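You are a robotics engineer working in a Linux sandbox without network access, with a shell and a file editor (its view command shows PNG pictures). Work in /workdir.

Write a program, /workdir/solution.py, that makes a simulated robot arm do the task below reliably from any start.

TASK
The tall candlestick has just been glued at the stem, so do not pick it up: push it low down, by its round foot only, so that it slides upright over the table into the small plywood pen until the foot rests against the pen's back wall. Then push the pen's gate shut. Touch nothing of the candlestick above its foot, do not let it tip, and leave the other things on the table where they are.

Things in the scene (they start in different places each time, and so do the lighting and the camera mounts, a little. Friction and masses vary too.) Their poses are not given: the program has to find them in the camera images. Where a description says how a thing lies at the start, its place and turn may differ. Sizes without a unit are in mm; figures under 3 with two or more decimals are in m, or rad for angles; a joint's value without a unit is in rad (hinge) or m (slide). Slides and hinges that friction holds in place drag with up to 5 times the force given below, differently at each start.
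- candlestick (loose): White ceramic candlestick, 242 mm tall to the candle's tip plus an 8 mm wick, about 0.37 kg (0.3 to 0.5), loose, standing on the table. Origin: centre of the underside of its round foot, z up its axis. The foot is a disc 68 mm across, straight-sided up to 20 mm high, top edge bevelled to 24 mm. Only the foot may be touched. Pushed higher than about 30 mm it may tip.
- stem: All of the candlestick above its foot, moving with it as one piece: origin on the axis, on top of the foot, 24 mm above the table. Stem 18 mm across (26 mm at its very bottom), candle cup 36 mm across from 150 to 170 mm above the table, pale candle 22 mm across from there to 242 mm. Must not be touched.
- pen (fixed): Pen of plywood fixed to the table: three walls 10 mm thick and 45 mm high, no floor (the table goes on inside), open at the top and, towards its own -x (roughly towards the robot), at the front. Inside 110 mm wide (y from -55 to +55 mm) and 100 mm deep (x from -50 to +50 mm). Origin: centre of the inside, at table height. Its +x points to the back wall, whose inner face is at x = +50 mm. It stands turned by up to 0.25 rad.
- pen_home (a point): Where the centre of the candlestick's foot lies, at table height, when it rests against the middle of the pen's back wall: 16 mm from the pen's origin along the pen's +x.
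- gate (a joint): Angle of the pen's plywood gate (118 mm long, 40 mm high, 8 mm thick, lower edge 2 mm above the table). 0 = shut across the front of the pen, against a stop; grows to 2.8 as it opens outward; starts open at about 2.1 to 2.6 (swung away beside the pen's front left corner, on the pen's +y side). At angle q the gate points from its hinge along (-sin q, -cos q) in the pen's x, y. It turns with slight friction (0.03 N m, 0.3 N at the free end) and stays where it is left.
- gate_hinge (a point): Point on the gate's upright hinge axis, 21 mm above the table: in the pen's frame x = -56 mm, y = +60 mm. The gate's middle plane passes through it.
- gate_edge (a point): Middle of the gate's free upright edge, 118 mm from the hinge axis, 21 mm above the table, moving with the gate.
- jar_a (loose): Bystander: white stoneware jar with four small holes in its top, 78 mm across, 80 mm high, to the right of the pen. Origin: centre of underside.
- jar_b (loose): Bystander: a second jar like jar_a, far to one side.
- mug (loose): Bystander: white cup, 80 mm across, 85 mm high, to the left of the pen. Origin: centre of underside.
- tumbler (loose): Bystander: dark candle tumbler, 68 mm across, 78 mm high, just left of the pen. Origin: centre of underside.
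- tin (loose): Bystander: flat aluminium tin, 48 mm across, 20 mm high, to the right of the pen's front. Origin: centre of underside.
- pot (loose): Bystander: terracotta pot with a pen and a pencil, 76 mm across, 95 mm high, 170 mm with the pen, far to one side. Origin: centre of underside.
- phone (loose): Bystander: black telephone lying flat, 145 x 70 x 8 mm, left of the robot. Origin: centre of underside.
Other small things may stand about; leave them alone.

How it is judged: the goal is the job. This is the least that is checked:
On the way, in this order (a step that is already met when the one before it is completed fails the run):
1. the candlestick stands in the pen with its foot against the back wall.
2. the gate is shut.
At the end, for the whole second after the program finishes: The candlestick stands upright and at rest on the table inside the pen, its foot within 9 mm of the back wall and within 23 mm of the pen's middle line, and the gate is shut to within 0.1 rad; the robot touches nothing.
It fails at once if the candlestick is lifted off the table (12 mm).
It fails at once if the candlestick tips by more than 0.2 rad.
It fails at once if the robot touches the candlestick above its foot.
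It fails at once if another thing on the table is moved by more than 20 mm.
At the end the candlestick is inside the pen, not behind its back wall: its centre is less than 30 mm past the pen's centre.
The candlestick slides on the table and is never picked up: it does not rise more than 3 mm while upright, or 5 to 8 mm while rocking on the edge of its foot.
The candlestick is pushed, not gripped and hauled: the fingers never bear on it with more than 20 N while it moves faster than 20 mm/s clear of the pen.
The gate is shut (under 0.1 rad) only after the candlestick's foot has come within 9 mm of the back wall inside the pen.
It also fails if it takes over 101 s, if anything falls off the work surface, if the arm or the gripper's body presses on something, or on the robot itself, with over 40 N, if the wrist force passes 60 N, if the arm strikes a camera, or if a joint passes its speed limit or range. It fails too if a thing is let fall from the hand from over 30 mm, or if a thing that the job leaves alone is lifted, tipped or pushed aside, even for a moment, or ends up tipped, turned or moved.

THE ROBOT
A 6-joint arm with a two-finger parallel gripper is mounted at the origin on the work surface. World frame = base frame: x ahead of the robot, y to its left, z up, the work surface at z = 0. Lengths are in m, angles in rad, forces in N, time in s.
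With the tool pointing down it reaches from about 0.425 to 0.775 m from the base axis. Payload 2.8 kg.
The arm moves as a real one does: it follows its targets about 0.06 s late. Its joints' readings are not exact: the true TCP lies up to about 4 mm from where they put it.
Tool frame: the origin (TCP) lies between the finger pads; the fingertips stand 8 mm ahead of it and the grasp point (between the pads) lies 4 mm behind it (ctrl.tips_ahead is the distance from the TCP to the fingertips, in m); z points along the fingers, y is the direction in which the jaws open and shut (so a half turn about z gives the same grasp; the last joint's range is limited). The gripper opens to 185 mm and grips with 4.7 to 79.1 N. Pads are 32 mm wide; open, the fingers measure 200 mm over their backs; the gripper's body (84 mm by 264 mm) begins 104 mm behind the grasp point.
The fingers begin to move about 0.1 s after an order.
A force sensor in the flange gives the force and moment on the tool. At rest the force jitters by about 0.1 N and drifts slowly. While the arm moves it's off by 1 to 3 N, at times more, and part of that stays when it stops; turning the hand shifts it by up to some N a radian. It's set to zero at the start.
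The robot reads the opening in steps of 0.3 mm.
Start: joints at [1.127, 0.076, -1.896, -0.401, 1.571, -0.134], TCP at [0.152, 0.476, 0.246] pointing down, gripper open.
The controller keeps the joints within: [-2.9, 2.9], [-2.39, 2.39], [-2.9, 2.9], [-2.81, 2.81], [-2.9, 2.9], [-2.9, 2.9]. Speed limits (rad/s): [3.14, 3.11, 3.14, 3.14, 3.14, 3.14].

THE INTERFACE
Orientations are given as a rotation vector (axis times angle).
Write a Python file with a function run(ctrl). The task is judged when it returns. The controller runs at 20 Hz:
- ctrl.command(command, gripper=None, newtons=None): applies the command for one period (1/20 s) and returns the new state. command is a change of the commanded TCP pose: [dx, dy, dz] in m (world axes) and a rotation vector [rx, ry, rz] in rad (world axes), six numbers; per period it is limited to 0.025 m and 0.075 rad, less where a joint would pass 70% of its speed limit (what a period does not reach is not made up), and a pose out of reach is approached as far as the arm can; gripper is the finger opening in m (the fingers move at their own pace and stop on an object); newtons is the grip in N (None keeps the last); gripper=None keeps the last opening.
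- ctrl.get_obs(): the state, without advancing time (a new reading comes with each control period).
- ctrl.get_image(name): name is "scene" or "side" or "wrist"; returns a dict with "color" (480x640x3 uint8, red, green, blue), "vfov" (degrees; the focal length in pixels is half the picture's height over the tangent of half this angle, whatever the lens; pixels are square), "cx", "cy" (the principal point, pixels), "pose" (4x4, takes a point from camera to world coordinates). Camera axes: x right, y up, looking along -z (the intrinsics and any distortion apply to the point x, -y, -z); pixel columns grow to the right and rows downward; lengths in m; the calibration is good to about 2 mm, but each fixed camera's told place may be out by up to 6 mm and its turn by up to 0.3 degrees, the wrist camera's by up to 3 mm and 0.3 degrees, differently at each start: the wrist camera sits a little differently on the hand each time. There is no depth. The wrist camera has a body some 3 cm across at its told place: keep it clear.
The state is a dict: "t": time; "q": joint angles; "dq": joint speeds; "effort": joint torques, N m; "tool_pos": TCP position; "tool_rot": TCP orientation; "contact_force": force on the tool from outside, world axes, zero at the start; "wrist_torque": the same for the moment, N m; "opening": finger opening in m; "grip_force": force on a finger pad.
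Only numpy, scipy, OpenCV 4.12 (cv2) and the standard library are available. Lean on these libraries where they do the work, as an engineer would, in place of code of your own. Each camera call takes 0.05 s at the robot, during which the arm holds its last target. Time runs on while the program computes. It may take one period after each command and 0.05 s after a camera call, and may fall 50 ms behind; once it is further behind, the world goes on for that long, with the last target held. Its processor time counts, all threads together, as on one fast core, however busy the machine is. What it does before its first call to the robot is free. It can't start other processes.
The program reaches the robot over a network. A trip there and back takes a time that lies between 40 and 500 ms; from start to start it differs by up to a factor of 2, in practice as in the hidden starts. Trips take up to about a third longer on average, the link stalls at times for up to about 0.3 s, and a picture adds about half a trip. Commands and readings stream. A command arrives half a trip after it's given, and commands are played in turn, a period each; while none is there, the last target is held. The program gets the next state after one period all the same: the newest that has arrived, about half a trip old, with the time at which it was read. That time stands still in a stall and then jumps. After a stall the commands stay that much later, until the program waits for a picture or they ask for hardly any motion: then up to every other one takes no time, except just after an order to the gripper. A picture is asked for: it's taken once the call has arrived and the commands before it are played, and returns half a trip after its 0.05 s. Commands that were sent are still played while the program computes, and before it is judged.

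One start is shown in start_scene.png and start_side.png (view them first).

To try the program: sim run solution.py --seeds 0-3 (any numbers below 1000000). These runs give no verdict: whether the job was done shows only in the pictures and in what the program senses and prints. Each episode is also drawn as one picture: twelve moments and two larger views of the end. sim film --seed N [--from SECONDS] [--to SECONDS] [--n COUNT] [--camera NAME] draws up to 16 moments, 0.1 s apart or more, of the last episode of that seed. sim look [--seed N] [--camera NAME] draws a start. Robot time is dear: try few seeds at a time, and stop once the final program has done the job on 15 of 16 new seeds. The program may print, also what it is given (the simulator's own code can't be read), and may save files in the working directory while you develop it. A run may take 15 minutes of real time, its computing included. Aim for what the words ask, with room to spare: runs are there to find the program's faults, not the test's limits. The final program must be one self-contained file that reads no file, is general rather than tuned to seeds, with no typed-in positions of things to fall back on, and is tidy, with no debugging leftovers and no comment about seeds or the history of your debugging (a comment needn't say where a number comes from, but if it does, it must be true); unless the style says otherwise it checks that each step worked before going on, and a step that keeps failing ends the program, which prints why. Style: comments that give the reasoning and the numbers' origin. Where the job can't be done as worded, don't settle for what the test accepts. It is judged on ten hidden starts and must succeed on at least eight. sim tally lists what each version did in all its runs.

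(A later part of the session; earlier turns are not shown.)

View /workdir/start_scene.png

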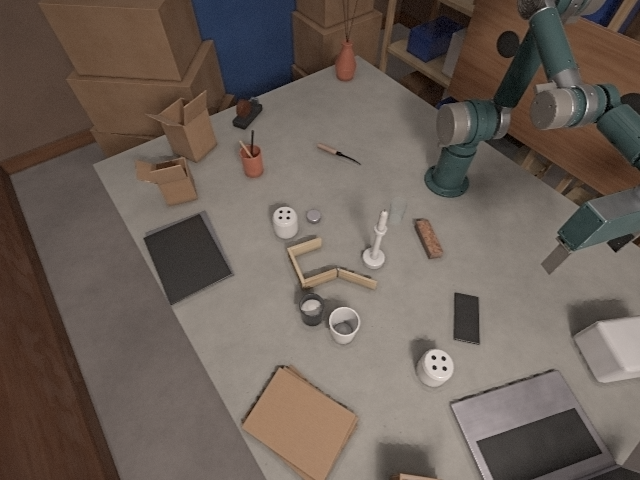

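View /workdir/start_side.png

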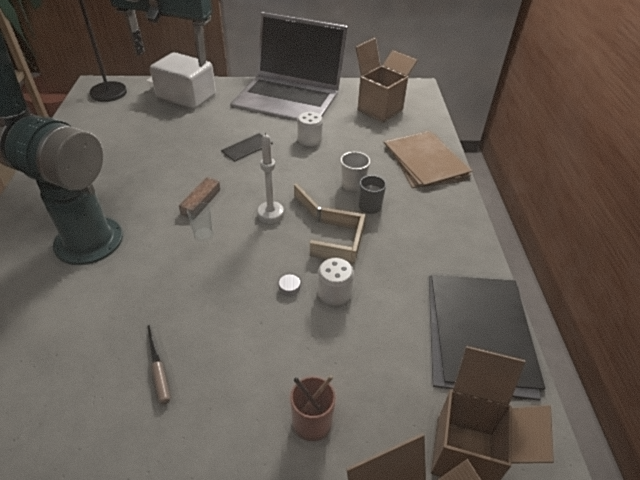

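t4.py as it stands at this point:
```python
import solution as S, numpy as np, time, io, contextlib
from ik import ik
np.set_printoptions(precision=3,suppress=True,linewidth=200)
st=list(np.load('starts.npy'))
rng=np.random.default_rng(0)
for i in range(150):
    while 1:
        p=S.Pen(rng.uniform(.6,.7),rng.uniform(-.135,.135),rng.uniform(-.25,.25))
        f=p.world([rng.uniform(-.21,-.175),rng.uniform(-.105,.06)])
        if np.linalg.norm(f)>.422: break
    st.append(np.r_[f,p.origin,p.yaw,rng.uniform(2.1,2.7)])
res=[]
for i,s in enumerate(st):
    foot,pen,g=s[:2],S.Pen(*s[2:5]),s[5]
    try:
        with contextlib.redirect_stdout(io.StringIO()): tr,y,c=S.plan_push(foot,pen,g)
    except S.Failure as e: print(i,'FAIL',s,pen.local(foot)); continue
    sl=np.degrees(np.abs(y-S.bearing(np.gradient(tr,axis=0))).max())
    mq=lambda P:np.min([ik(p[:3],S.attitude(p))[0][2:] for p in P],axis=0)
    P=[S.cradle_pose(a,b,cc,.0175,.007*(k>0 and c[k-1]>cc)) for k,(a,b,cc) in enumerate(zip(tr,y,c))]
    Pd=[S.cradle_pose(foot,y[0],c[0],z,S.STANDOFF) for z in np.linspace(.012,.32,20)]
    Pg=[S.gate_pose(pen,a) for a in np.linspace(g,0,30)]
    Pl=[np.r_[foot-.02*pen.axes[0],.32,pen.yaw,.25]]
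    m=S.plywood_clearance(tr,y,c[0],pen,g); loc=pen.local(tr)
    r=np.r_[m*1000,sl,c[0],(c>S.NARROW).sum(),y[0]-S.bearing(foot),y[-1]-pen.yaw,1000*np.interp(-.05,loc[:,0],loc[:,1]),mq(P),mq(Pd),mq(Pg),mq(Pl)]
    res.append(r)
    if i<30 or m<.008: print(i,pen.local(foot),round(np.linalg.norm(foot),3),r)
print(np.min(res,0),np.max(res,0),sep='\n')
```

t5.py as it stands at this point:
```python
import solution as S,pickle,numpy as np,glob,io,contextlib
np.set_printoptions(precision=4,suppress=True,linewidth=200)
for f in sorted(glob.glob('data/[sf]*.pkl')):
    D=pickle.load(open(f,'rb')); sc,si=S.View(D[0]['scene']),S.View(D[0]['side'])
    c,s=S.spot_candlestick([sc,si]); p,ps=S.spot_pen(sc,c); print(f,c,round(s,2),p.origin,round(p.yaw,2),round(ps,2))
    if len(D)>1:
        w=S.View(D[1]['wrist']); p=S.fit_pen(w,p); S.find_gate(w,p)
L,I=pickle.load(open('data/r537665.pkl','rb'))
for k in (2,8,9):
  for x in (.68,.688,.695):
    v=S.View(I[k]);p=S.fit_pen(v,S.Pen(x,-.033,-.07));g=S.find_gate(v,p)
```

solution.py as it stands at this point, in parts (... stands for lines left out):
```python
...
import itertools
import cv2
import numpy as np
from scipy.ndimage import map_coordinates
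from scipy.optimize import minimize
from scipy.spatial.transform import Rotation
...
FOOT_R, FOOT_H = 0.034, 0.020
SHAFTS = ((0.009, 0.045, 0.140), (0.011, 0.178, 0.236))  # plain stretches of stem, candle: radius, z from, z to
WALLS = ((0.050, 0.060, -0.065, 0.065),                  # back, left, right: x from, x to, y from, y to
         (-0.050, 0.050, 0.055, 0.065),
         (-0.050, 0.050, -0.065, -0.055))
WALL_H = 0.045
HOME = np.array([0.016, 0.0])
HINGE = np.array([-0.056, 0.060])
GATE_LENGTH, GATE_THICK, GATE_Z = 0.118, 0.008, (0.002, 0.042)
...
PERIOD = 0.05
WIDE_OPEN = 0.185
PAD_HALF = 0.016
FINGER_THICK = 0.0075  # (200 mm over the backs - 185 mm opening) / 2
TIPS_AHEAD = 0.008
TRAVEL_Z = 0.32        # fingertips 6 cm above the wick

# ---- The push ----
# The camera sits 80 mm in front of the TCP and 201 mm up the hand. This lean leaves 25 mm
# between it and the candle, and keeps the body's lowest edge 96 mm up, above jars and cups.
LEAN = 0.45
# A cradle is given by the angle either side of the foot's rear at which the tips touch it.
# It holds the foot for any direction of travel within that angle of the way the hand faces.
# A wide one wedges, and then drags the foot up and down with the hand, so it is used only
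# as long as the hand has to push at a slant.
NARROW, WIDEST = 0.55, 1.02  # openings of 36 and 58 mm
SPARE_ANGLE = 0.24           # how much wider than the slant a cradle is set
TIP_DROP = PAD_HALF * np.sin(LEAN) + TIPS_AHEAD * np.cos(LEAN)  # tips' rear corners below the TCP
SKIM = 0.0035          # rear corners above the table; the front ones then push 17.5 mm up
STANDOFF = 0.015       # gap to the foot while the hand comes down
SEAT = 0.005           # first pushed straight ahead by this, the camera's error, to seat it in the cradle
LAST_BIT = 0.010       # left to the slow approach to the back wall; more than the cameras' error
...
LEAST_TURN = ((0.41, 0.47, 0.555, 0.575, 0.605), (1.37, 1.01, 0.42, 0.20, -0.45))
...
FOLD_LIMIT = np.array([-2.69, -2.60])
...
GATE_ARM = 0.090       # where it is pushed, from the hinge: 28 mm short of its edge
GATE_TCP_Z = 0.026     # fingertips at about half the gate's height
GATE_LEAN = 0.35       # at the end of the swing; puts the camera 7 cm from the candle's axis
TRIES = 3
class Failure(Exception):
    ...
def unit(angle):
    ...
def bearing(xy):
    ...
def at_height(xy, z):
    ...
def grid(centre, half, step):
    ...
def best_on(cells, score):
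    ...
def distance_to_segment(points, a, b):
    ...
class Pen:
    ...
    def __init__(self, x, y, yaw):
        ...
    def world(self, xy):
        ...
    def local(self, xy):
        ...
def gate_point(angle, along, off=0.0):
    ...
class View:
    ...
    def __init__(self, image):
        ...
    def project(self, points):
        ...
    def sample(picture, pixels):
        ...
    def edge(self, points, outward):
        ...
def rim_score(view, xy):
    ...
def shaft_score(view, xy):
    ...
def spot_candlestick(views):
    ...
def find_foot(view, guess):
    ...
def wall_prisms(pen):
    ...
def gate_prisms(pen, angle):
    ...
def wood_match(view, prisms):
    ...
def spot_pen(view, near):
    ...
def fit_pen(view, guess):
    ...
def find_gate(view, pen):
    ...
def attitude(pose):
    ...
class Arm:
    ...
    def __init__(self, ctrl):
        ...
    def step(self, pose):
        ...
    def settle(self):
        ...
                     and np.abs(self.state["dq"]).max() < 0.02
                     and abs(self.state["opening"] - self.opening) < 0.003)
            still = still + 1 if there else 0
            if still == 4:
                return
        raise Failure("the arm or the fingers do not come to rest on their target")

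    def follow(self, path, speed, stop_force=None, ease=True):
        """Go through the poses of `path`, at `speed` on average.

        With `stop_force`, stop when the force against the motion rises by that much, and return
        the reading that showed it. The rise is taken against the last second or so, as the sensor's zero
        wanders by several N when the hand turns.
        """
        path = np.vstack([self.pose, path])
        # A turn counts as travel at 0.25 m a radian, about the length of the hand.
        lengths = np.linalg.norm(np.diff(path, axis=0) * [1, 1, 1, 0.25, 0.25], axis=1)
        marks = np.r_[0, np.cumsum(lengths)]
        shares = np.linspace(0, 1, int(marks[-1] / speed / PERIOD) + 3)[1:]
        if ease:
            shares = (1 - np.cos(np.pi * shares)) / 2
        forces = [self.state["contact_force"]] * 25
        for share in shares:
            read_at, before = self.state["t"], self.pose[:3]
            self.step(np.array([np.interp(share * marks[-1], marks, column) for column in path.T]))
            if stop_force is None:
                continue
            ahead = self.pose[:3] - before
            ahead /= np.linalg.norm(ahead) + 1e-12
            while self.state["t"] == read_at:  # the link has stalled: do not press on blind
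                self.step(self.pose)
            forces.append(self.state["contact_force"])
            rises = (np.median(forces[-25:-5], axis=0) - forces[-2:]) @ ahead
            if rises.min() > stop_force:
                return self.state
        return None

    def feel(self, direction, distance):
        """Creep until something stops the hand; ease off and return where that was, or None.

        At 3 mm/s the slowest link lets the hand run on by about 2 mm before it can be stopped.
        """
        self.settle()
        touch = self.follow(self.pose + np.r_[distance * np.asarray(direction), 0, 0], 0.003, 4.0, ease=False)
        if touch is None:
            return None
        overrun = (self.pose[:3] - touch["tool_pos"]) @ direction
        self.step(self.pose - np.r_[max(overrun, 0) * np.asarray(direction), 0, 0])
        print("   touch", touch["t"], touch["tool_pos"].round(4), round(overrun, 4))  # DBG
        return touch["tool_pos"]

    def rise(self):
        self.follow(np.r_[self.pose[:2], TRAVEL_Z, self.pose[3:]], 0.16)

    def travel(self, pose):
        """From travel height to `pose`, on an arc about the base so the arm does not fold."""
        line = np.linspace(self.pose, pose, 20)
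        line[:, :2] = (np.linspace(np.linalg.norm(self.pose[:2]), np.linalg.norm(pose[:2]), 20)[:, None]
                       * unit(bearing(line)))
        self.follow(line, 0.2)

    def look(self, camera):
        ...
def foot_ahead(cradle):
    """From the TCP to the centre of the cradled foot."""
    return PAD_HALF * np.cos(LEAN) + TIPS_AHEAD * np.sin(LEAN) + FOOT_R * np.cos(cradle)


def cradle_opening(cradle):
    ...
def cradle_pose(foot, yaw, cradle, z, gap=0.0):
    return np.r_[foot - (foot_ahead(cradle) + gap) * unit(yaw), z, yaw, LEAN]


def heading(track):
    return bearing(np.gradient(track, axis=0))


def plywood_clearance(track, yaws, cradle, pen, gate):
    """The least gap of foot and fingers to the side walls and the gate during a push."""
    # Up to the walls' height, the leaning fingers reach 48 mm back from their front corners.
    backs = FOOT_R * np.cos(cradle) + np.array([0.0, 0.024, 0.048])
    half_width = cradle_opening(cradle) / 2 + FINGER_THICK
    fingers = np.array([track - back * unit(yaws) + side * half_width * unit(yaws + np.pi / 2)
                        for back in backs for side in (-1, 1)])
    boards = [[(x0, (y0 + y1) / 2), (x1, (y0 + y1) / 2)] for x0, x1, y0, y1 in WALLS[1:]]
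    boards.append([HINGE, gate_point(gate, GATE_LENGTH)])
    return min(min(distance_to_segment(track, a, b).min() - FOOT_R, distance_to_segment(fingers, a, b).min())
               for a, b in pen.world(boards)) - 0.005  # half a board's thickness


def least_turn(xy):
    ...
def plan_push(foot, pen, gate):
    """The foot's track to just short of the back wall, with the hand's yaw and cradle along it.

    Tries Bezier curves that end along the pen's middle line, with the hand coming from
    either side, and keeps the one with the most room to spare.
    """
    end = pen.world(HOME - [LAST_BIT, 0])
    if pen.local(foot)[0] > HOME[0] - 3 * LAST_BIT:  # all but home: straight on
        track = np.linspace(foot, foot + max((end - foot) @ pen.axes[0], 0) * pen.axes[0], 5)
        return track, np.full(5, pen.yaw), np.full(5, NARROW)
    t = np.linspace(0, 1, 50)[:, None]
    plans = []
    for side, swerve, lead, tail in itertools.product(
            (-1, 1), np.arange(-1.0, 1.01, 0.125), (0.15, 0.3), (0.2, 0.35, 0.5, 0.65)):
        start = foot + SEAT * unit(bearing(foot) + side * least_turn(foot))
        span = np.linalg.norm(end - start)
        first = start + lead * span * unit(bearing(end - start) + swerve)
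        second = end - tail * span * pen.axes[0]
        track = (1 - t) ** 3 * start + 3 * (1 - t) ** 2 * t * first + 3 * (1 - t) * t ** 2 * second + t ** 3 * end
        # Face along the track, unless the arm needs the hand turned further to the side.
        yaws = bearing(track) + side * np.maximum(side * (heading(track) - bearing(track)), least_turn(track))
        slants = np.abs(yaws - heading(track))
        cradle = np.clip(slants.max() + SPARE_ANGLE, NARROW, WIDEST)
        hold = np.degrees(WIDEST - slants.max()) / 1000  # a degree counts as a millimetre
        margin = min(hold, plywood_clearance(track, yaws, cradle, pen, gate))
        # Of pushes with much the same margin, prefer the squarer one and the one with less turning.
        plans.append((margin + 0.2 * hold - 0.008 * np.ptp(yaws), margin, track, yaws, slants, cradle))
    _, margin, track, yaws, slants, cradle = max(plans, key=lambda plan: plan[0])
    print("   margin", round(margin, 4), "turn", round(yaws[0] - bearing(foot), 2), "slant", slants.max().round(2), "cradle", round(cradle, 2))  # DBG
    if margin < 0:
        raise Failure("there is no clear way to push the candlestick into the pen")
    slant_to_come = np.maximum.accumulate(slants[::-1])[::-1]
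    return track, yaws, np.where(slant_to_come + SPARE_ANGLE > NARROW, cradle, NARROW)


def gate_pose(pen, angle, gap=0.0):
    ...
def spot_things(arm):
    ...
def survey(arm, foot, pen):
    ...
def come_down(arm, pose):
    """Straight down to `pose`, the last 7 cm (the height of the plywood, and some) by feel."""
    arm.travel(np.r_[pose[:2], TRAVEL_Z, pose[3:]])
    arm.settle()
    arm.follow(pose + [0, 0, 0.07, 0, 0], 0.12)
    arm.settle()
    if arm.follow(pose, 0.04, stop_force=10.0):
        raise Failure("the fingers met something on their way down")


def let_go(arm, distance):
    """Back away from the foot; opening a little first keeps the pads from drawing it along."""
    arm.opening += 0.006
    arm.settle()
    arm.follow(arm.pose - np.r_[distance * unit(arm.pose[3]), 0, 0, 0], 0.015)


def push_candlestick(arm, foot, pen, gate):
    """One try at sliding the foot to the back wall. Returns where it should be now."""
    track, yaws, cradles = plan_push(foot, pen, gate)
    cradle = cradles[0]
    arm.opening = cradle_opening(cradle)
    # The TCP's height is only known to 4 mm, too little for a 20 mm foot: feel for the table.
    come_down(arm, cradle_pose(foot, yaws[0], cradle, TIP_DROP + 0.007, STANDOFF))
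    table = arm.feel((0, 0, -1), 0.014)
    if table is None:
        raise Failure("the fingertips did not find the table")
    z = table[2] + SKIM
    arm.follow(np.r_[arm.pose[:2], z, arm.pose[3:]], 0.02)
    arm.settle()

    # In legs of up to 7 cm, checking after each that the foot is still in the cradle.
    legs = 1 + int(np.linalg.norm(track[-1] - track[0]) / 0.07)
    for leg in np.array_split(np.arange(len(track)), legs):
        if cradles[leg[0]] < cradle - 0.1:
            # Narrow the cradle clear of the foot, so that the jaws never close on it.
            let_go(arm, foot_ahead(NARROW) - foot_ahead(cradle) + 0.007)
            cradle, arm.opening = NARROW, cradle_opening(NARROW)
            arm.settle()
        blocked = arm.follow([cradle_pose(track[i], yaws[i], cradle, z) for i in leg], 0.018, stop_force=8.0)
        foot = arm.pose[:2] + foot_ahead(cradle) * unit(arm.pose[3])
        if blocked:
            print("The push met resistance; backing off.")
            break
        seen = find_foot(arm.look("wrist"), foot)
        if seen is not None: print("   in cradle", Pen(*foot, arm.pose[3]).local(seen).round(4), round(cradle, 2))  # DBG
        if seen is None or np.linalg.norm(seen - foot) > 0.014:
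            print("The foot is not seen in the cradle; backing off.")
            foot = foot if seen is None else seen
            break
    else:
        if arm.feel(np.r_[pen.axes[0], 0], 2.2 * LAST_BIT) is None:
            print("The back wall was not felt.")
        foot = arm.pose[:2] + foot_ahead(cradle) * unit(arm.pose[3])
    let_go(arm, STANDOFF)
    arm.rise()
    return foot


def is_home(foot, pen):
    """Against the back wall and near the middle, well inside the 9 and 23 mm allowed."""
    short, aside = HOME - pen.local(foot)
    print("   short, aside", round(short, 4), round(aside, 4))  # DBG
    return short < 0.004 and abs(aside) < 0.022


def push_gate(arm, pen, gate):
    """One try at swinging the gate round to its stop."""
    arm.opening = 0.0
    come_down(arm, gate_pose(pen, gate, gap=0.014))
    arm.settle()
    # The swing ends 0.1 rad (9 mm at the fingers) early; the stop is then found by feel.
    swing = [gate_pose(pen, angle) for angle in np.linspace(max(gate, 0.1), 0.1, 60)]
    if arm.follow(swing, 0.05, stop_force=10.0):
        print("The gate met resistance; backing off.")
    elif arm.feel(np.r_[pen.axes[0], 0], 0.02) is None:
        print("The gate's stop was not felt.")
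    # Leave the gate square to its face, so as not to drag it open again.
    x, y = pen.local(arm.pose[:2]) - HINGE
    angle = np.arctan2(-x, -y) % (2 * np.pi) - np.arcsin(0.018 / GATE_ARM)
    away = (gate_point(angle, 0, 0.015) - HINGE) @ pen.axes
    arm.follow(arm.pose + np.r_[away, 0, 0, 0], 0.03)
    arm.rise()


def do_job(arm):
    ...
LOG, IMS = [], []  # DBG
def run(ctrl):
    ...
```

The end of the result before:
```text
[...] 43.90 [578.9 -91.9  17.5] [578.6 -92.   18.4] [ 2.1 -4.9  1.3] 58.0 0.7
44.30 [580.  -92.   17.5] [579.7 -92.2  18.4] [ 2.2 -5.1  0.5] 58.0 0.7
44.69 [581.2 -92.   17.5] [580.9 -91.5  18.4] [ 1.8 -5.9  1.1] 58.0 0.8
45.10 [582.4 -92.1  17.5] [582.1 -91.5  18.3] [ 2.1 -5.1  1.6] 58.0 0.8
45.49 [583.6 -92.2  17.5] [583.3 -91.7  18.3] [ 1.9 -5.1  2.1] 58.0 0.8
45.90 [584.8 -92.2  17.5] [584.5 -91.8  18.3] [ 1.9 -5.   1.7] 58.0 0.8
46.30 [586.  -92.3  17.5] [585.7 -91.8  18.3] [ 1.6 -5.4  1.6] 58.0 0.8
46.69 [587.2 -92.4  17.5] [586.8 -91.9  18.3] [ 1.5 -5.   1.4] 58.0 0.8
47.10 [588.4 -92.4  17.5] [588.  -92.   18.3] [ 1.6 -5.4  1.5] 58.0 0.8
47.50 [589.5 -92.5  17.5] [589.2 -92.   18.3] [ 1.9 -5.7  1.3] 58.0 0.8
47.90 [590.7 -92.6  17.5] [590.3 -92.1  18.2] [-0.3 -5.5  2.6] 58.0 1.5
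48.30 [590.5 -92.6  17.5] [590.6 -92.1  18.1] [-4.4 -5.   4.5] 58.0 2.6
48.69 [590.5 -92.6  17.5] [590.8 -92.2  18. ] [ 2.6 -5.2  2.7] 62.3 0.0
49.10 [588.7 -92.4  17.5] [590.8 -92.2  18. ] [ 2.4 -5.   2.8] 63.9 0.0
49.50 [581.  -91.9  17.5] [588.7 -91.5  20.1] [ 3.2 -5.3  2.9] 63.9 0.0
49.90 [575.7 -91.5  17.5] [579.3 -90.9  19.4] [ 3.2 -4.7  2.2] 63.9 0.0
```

```bash
cd /workdir; python3 - <<'E'
s=open('solution.py').read()
def rep(a,b):
    global s
    assert s.count(a)==1,a
    s=s.replace(a,b)
def between(a,b,new):
    global s
    i=s.index(a); j=s.index(b,i); s=s[:i]+new+s[j:]
rep('''so it is used only
# as long as the hand has to push at a slant.''','''so each push gets
# the narrowest that will do.''')
rep("stop_force=None, ease=True):","turn_speed=1.0, stop_force=None):")
rep("at `speed` on average.","no faster than `speed` (m/s) and `turn_speed` (rad/s).")
between("        # A turn counts as travel","        forces = [",'''        changes = np.diff(path, axis=0)
        durations = np.maximum(np.linalg.norm(changes[:, :3], axis=1) / speed,
                               np.linalg.norm(changes[:, 3:], axis=1) / turn_speed)
        marks = np.r_[0, np.cumsum(durations)]
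        # A steady pace, smoothed over 0.4 s at both ends: a jerk bobs the hand by a mm or two.
        pace = np.convolve(np.ones(int(marks[-1] / PERIOD) + 1), np.ones(8))
        shares = np.cumsum(pace) / pace.sum()
''')
rep(", 0.003, 4.0, ease=False)",", 0.003, stop_force=4.0)")
rep("self.pose[3:]], 0.16)","self.pose[3:]], 0.2)")
rep("self.follow(line, 0.2)","self.follow(line, 0.3)")
rep("arm.follow(pose + [0, 0, 0.07, 0, 0], 0.12)","arm.follow(pose + [0, 0, 0.07, 0, 0], 0.17)")
rep("with the hand's yaw and cradle along it.","the hand's yaw along it, and the cradle.")
rep("np.full(5, NARROW)","NARROW")
rep('''    slant_to_come = np.maximum.accumulate(slants[::-1])[::-1]
    return track, yaws, np.where(slant_to_come + SPARE_ANGLE > NARROW, cradle, NARROW)
''','''    return track, yaws, cradle
''')
rep("slants = np.abs(yaws - heading(track))","slant = np.abs(yaws - heading(track)).max()")
s=s.replace("track, yaws, slants, cradle","track, yaws, cradle").replace(', "slant", slants.max().round(2)','').replace("slants.max()","slant")
between("def let_go","def push_candlestick","")
rep('''    track, yaws, cradles = plan_push(foot, pen, gate)
    cradle = cradles[0]
''','''    track, yaws, cradle = plan_push(foot, pen, gate)
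''')
between("        if cradles[leg[0]]","        foot = arm.pose[:2] + foot_ahead",'''        poses = [cradle_pose(track[i], yaws[i], cradle, z) for i in leg]
        blocked = arm.follow(poses, 0.018, turn_speed=0.3, stop_force=8.0)
''')
rep('''    let_go(arm, STANDOFF)
''','''
    # Opening a little first keeps the rubber pads from drawing the foot back with them.
    arm.opening += 0.006
    arm.settle()
    arm.follow(arm.pose - np.r_[STANDOFF * unit(arm.pose[3]), 0, 0, 0], 0.025)
''')
rep("arm.follow(swing, 0.05, stop_force=10.0)","arm.follow(swing, 0.055, stop_force=10.0)")
rep("short < 0.004","short < 0.005")
open('solution.py','w').write(s)
E
sim run solution.py --seeds 0,6,20,25 | grep -v "^       \(pen\|foot\|spot\)"
```

```text
seed 0: ran (63.8 s, 0.72 s of it while the program computed)
  peaks (forces smoothed over 0.04 s; joint_speed as a share of its limit): {'wrist_N': 16.22, 'joint_speed': 0.42}
  printed:
       gate 2.28 [9.7678e+02 7.7000e-01]
       margin 0.0181 turn 0.82 cradle 0.55
       touch 14.8833 [ 0.4564 -0.1219  0.0144] 0.0017
       in cradle [-0.0048 -0.0001] 0.55
       in cradle [-0.0048 -0.0002] 0.55
       in cradle [-0.0053 -0.0001] 0.55
       touch 38.0417 [ 0.6622 -0.0281  0.0185] 0.0009
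       gate 2.28 [618.51   0.88]
       short, aside 0.0018 -0.0013
       touch 58.0167 [ 0.6111 -0.0536  0.0266] 0.0007
       gate 0.01 [8.7038e+02 8.6000e-01]
       short, aside 0.0015 -0.0011
    Done: foot 1.5 mm from the back wall, 1.1 mm off the middle, gate at 0.01 rad.
       id 537665
seed 6: ran (62.71 s, 1.02 s of it while the program computed)
  peaks (forces smoothed over 0.04 s; joint_speed as a share of its limit): {'wrist_N': 20.97, 'joint_speed': 0.42}
  printed:
       gate 2.59 [9.8086e+02 8.2000e-01]
       margin 0.0099 turn 1.27 cradle 1.02
       touch 15.7083 [ 0.3952 -0.1276  0.014 ] 0.0017
       in cradle [-0.005  -0.0001] 1.02
       in cradle [-0.0048 -0.0002] 1.02
       in cradle [-0.0053 -0.0004] 1.02
       touch 36.125 [ 0.5905 -0.0921  0.0181] 0.0007
       gate 2.58 [645.45   0.82]
       short, aside 0.0017 -0.0008
       touch 56.8333 [ 0.5279 -0.118   0.0266] 0.0008
       gate 0.02 [786.35   0.83]
       short, aside 0.0022 -0.0008
    Done: foot 2.2 mm from the back wall, 0.8 mm off the middle, gate at 0.02 rad.
       id 537817
seed 20: ran (64.2 s, 0.75 s of it while the program computed)
  peaks (forces smoothed over 0.04 s; joint_speed as a share of its limit): {'wrist_N': 16.79, 'joint_speed': 0.44}
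  printed:
       gate 2.29 [1.0902e+03 7.7000e-01]
       margin 0.0183 turn 1.0 cradle 0.55
       touch 14.8333 [ 0.4256 -0.1097  0.0143] 0.0015
       in cradle [-0.0035  0.0003] 0.55
       in cradle [-0.0036  0.0004] 0.55
       in cradle [-0.0036  0.0007] 0.55
       in cradle [-0.004   0.0004] 0.55
       touch 39.4083 [0.6399 0.0276 0.0189] 0.0004
       gate 2.29 [651.41   0.9 ]
       short, aside 0.002 -0.0021
       touch 58.4333 [ 0.5913 -0.0026  0.0266] 0.0006
       gate 0.02 [857.85   0.86]
       short, aside 0.002 -0.0021
    Done: foot 2.0 mm from the back wall, 2.1 mm off the middle, gate at 0.02 rad.
       id 526259
seed 25: ran (61.13 s, 0.81 s of it while the program computed)
  peaks (forces smoothed over 0.04 s; joint_speed as a share of its limit): {'wrist_N': 14.04, 'joint_speed': 0.43}
  printed:
       gate 2.09 [662.75   0.78]
       margin 0.0209 turn -1.06 cradle 0.62
       touch 14.4167 [0.4262 0.0838 0.0149] 0.0016
       in cradle [-0.0047  0.0024] 0.62
       in cradle [-0.0042  0.0027] 0.62
       in cradle [-0.0041  0.0022] 0.62
       touch 35.7 [ 0.6288 -0.0247  0.0189] 0.0008
       gate 2.08 [474.49   0.79]
       short, aside 0.0014 -0.0036
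       touch 55.2167 [ 0.5764 -0.0502  0.0266] 0.0008
       gate 0.01 [759.9    0.82]
       short, aside 0.0017 -0.0035
    Done: foot 1.7 mm from the back wall, 3.5 mm off the middle, gate at 0.01 rad.
       id 541208
seed 0 drawn, picture: /workdir/pics/film_40_0.png
seed 6 drawn, picture: /workdir/pics/film_40_6.png
seed 20 drawn, picture: /workdir/pics/film_40_20.png
seed 25 drawn, picture: /workdir/pics/film_40_25.png
4 run
```

```bash
cd /workdir; sim film --seed 6 --from 17 --to 38 --n 16 --camera wrist; sim film --seed 25 --from 14 --to 30 --n 8 --camera wrist;  sim film --seed 25 --from 12 --to 57 --n 16 --camera side
python3 - <<'E'
import solution as S,pickle,numpy as np,cv2
O=[]
for r in (537665,537817,526259):
    L,I=pickle.load(open(f'data/r{r}.pkl','rb'))
    v=S.View(I[-1]); u=np.array([328,245])
    O.append(cv2.resize(I[-1]['color'][u[1]-70:u[1]+70,u[0]-70:u[0]+70,::-1],None,fx=4.5,fy=4.5,interpolation=cv2.INTER_CUBIC))
cv2.imwrite('m1.png',np.hstack(O))
E
```

View /workdir/m1.png

```text
picture: /workdir/pics/part_1_6.png
picture: /workdir/pics/part_2_25.png
picture: /workdir/pics/part_3_25.png
```

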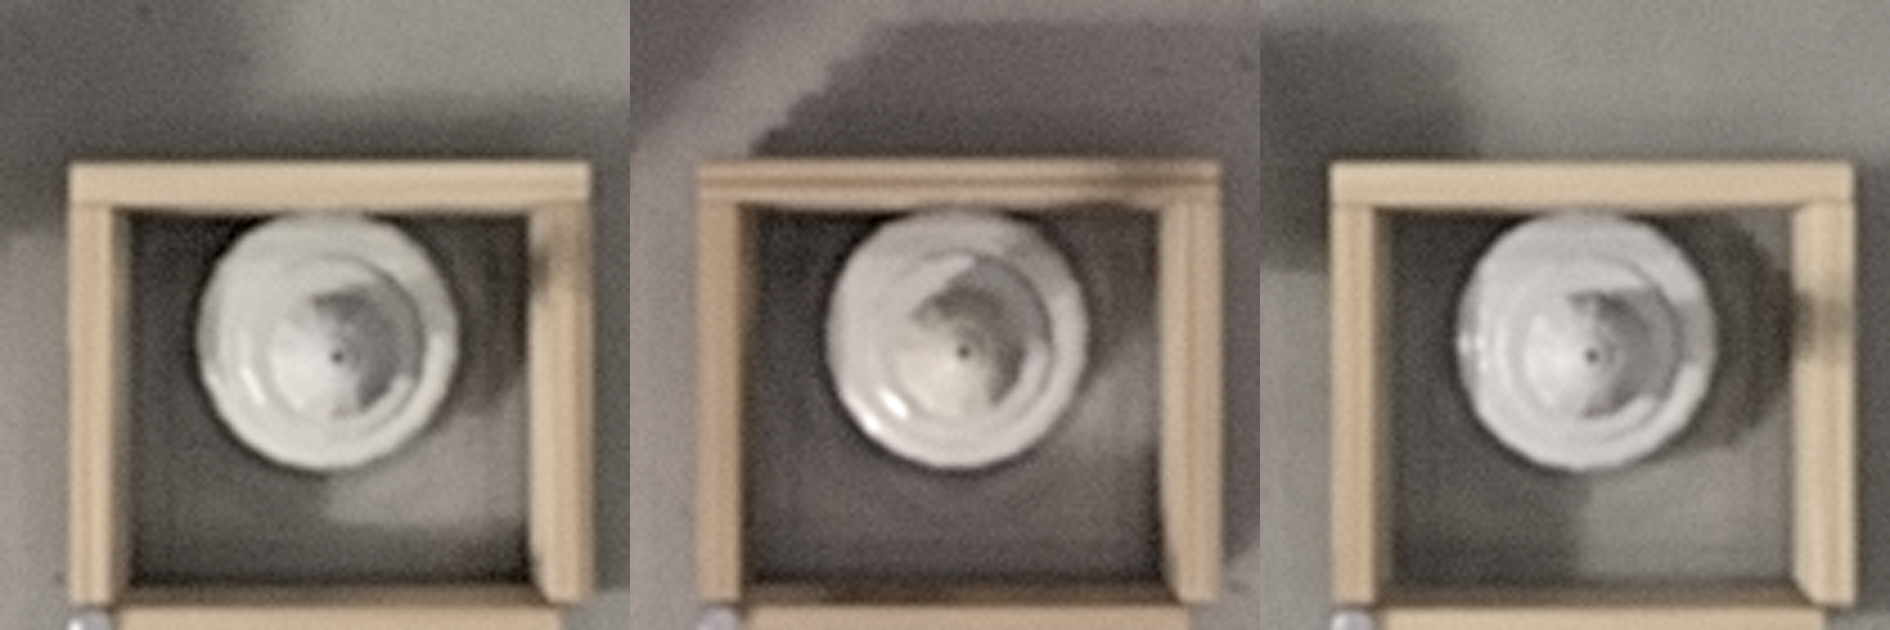

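View /workdir/pics/part_1_6.png

View /workdir/pics/part_2_25.png

View /workdir/pics/part_3_25.png

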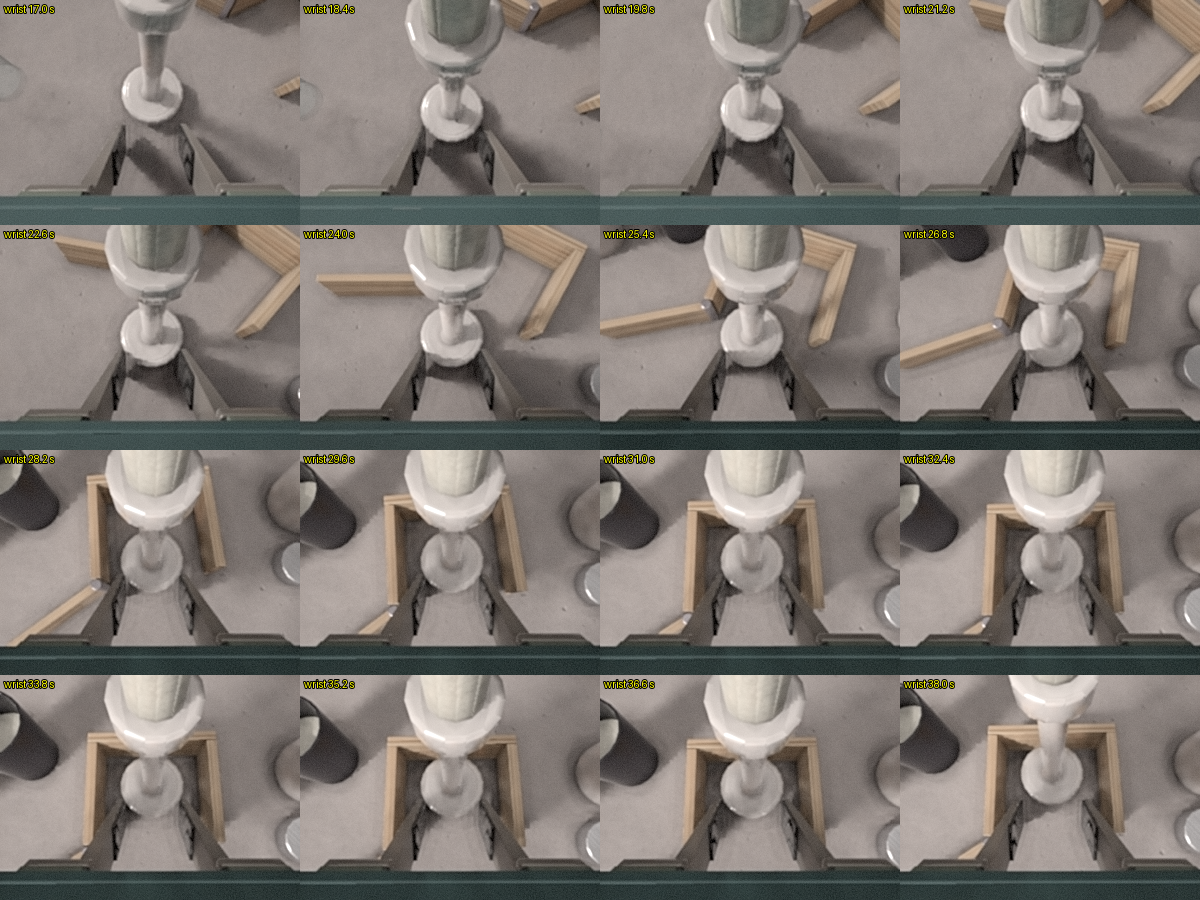

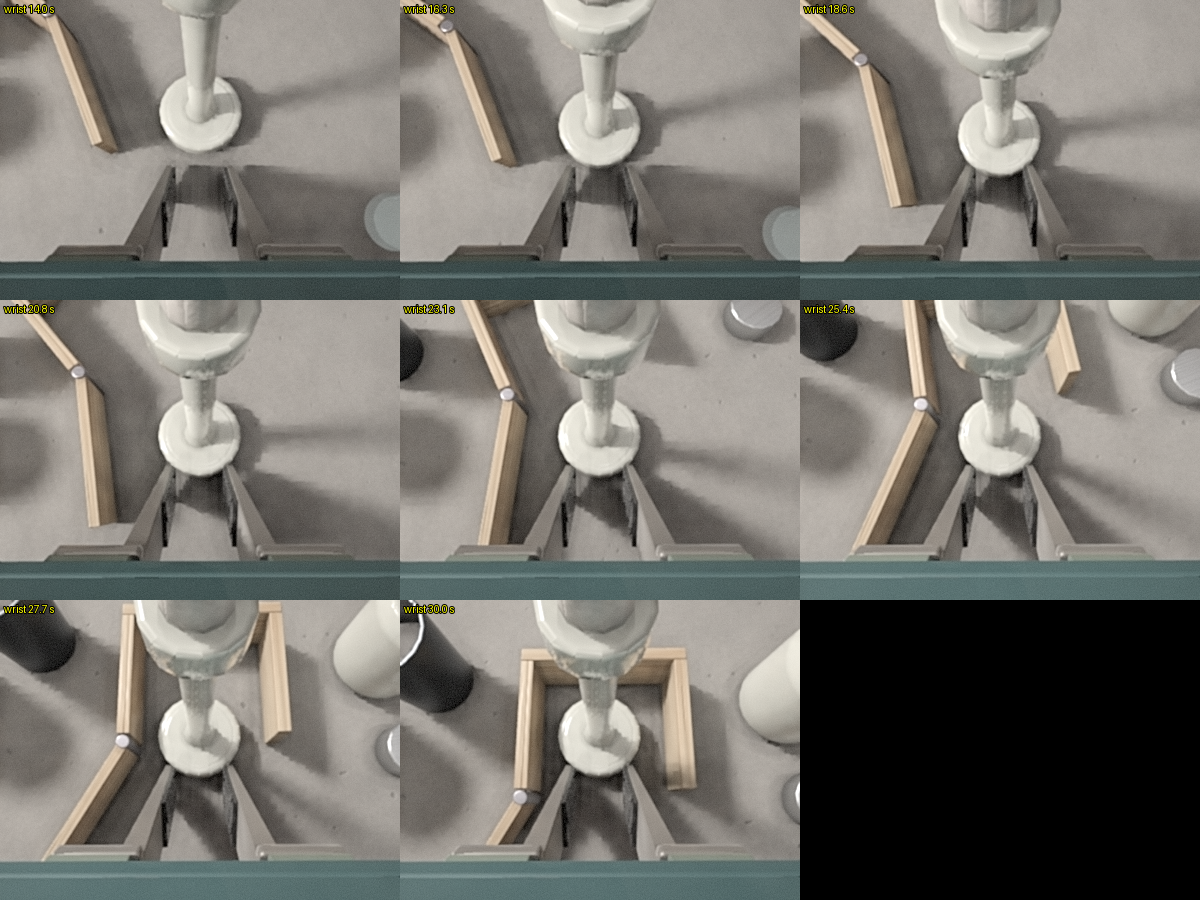

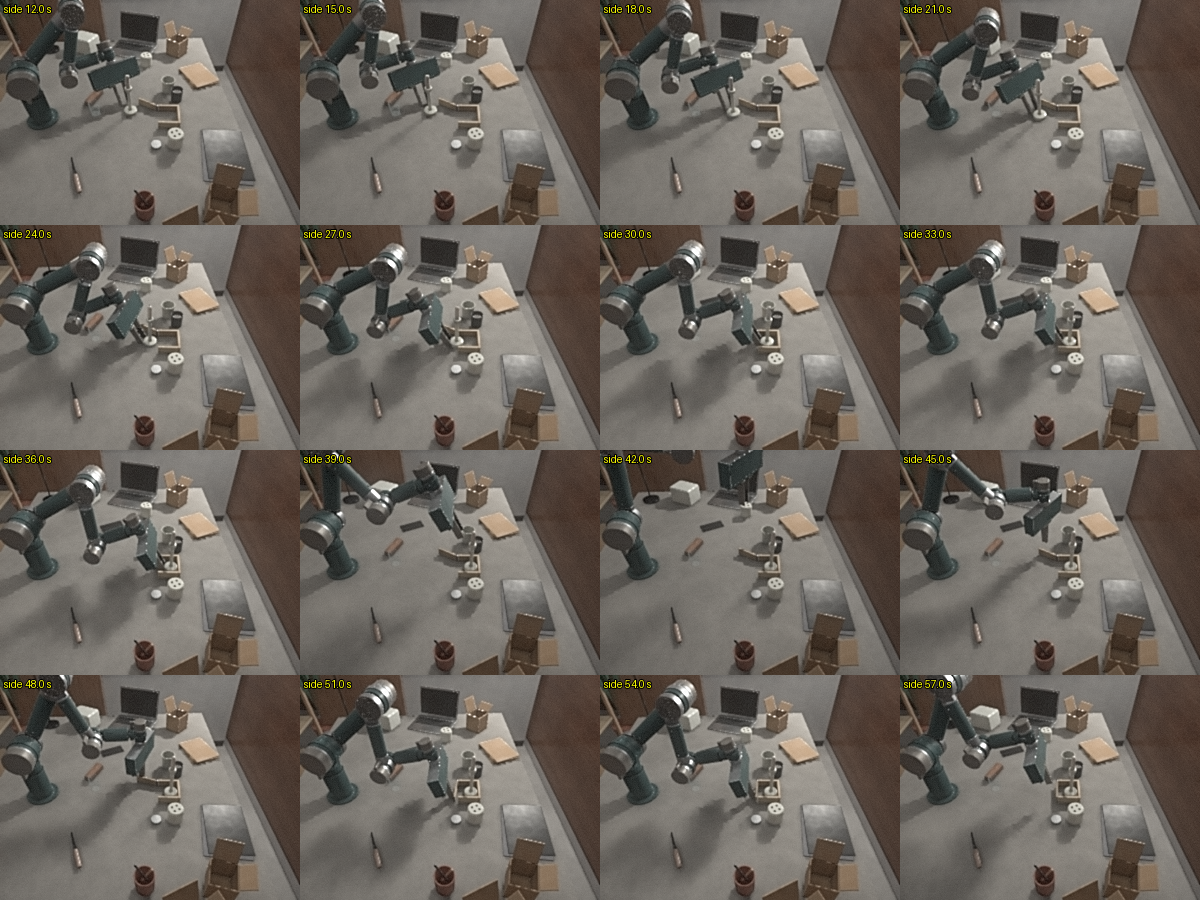

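```bash
cd /workdir; python3 - <<'E'
s=open('solution.py').read()
def rep(a,b):
    global s
    assert s.count(a)==1,a
    s=s.replace(a,b)
rep('''    """From the TCP to the centre of the cradled foot."""
    return PAD_HALF * np.cos(LEAN) + TIPS_AHEAD * np.sin(LEAN) + FOOT_R * np.cos(cradle)''','''    """From the TCP to the centre of the cradled foot."""
    sink = 0.0035  # measured in wrist pictures: it sits this much deeper than the nominal sizes give
    return PAD_HALF * np.cos(LEAN) + TIPS_AHEAD * np.sin(LEAN) + FOOT_R * np.cos(cradle) - sink''')
rep("This lean leaves 25 mm\n# between it and the candle,","This lean leaves 20 mm or more\n# between it and the candle,")
rep("2.2 * LAST_BIT","2.5 * LAST_BIT")
open('solution.py','w').write(s)
E
cat > t6.py <<'E'
import solution as S, numpy as np, io, contextlib,glob
np.set_printoptions(precision=3,suppress=True,linewidth=200)
st=list(np.load('starts.npy')); names=sorted(glob.glob('data/[sf]*.pkl'))
rng=np.random.default_rng(0)
for i in range(150):
    while 1:
        p=S.Pen(rng.uniform(.6,.7),rng.uniform(-.135,.135),rng.uniform(-.25,.25))
        f=p.world([rng.uniform(-.21,-.175),rng.uniform(-.105,.06)])
        if np.linalg.norm(f)>.422: break
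    st.append(np.r_[f,p.origin,p.yaw,rng.uniform(2.1,2.7)])
G=S.at_height(np.array([.277,.02])+.028*S.unit(np.arange(0,6.3,.3)),.09)
def dist(p,G):
    l=S.attitude(p).inv().apply(G-p[:3]); 
    return np.linalg.norm(np.maximum(np.abs(l-[0,0,-.158])-[.042,.132,.05],0),axis=1).min()
out=[]
for i,s in enumerate(st):
    foot,pen,g=s[:2],S.Pen(*s[2:5]),s[5]
    with contextlib.redirect_stdout(io.StringIO()): tr,y,c=S.plan_push(foot,pen,g)
    P=[S.cradle_pose(foot,y[0],c,.0135,S.STANDOFF)]+[S.cradle_pose(a,b,c,.0175) for a,b in zip(tr,y)]
    d=min(dist(p,G) for p in P)
    C=S.at_height(pen.world(S.HOME)+0*S.unit(np.zeros(20)),np.linspace(.15,.25,20))
    Pg=[S.gate_pose(pen,a,gp) for a,gp in [(g,.014)]+[(a,0) for a in np.linspace(g,-.03,30)]]
    db=min(dist(p,C) for p in Pg)-.018
    dc=min(np.linalg.norm(S.attitude(p).apply([.08,0,-.201])[:2]+p[:2]-C[0,:2]) for p in Pg)
    out.append((d,db,dc))
    if d<.02: print(names[i] if i<30 else i,foot,round(y[0],2),round(d,4))
print(np.min(out,0))
E
python3 t6.py; python3 t4.py 2>&1 | tail -1
```

```text
data/f521844.pkl [ 0.496 -0.03 ] -0.87 0.0114
data/f526096.pkl [ 0.44  -0.014] -1.22 0.0065
data/f528896.pkl [0.496 0.022] -0.77 0.0038
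data/f529822.pkl [0.432 0.014] -1.21 0.0065
data/f532448.pkl [ 0.424 -0.058] 1.13 0.0184
data/f535610.pkl [0.512 0.05 ] -0.58 0.0146
data/f541208.pkl [0.456 0.034] -1.01 0.0065
data/f541971.pkl [ 0.428 -0.018] 1.22 0.0147
data/f547671.pkl [0.424 0.078] -1.06 0.012
data/f555235.pkl [0.46  0.054] -0.93 0.0077
data/s2.pkl [0.492 0.034] -0.76 0.0028
data/s3.pkl [ 0.472 -0.018] -1.02 0.0042
data/s6.pkl [0.46  0.042] 1.14 0.0065
data/s7.pkl [0.472 0.05 ] 1.07 0.0051
data/s8.pkl [ 0.488 -0.042] -0.94 0.0092
30 [0.466 0.014] -0.99 0.0065
33 [0.431 0.033] -1.16 0.0065
36 [0.458 0.052] 1.17 0.0065
39 [0.448 0.029] 1.2 0.0065
40 [0.486 0.098] 1.02 0.0111
48 [ 0.494 -0.048] -0.91 0.0153
53 [0.428 0.048] 1.36 0.0065
54 [0.504 0.009] -0.74 0.0068
57 [ 0.489 -0.01 ] 0.85 0.018
62 [0.482 0.005] 0.93 0.0171
64 [0.426 0.025] -1.21 0.0065
68 [0.47  0.075] -0.8 0.0155
74 [0.47  0.064] -0.84 0.0117
75 [0.507 0.054] -0.61 0.0104
77 [ 0.469 -0.011] -1.03 0.0025
82 [ 0.468 -0.036] 0.93 0.0183
83 [0.441 0.082] 1.32 0.005
87 [ 0.446 -0.037] 1.06 0.0104
88 [0.466 0.076] -0.84 0.0126
90 [0.504 0.083] -0.55 0.0156
93 [0.424 0.037] -1.19 0.0065
96 [0.476 0.071] 1.07 0.0031
98 [0.415 0.088] -1.08 0.0115
99 [0.459 0.031] 1.13 0.0065
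100 [0.476 0.065] 1.06 0.0029
102 [ 0.444 -0.063] 1.0 0.0178
104 [ 0.422 -0.013] 1.27 0.0069
105 [0.439 0.018] -1.15 0.0065
107 [0.459 0.008] 1.09 0.0103
109 [0.434 0.066] -1.04 0.0065
111 [0.44  0.018] 1.22 0.0065
113 [ 0.487 -0.018] -0.92 0.003
115 [ 0.498 -0.036] -0.87 0.0189
116 [0.451 0.025] 1.17 0.0065
117 [ 0.428 -0.05 ] -1.36 0.0044
121 [ 0.474 -0.012] -0.99 0.0025
124 [ 0.466 -0.043] 0.92 0.0193
125 [0.45  0.002] -1.12 0.0065
126 [ 0.491 -0.035] -0.91 0.0086
130 [0.457 0.067] 1.2 0.0044
134 [0.463 0.029] 1.1 0.0065
135 [0.418 0.097] -1.03 0.0145
140 [0.488 0.012] -0.85 0.0025
142 [0.452 0.034] -1.03 0.0065
150 [0.445 0.032] -1.08 0.0065
152 [0.503 0.002] -0.84 0.0052
155 [0.505 0.081] -0.54 0.0156
158 [0.451 0.033] 1.18 0.0065
159 [0.471 0.004] -0.99 0.0047
160 [0.465 0.061] 1.14 0.0049
161 [ 0.447 -0.023] -1.19 0.0054
165 [0.492 0.021] -0.8 0.0039
167 [0.502 0.032] -0.7 0.0049
168 [0.492 0.061] -0.69 0.0094
169 [ 0.482 -0.014] 0.88 0.0179
172 [ 0.442 -0.011] -1.2 0.0065
175 [0.433 0.055] -1.09 0.0086
179 [0.445 0.114] -0.82 0.0188
[0.002 0.071 0.09 ]
TypeError: 'numpy.float64' object is not iterable
```

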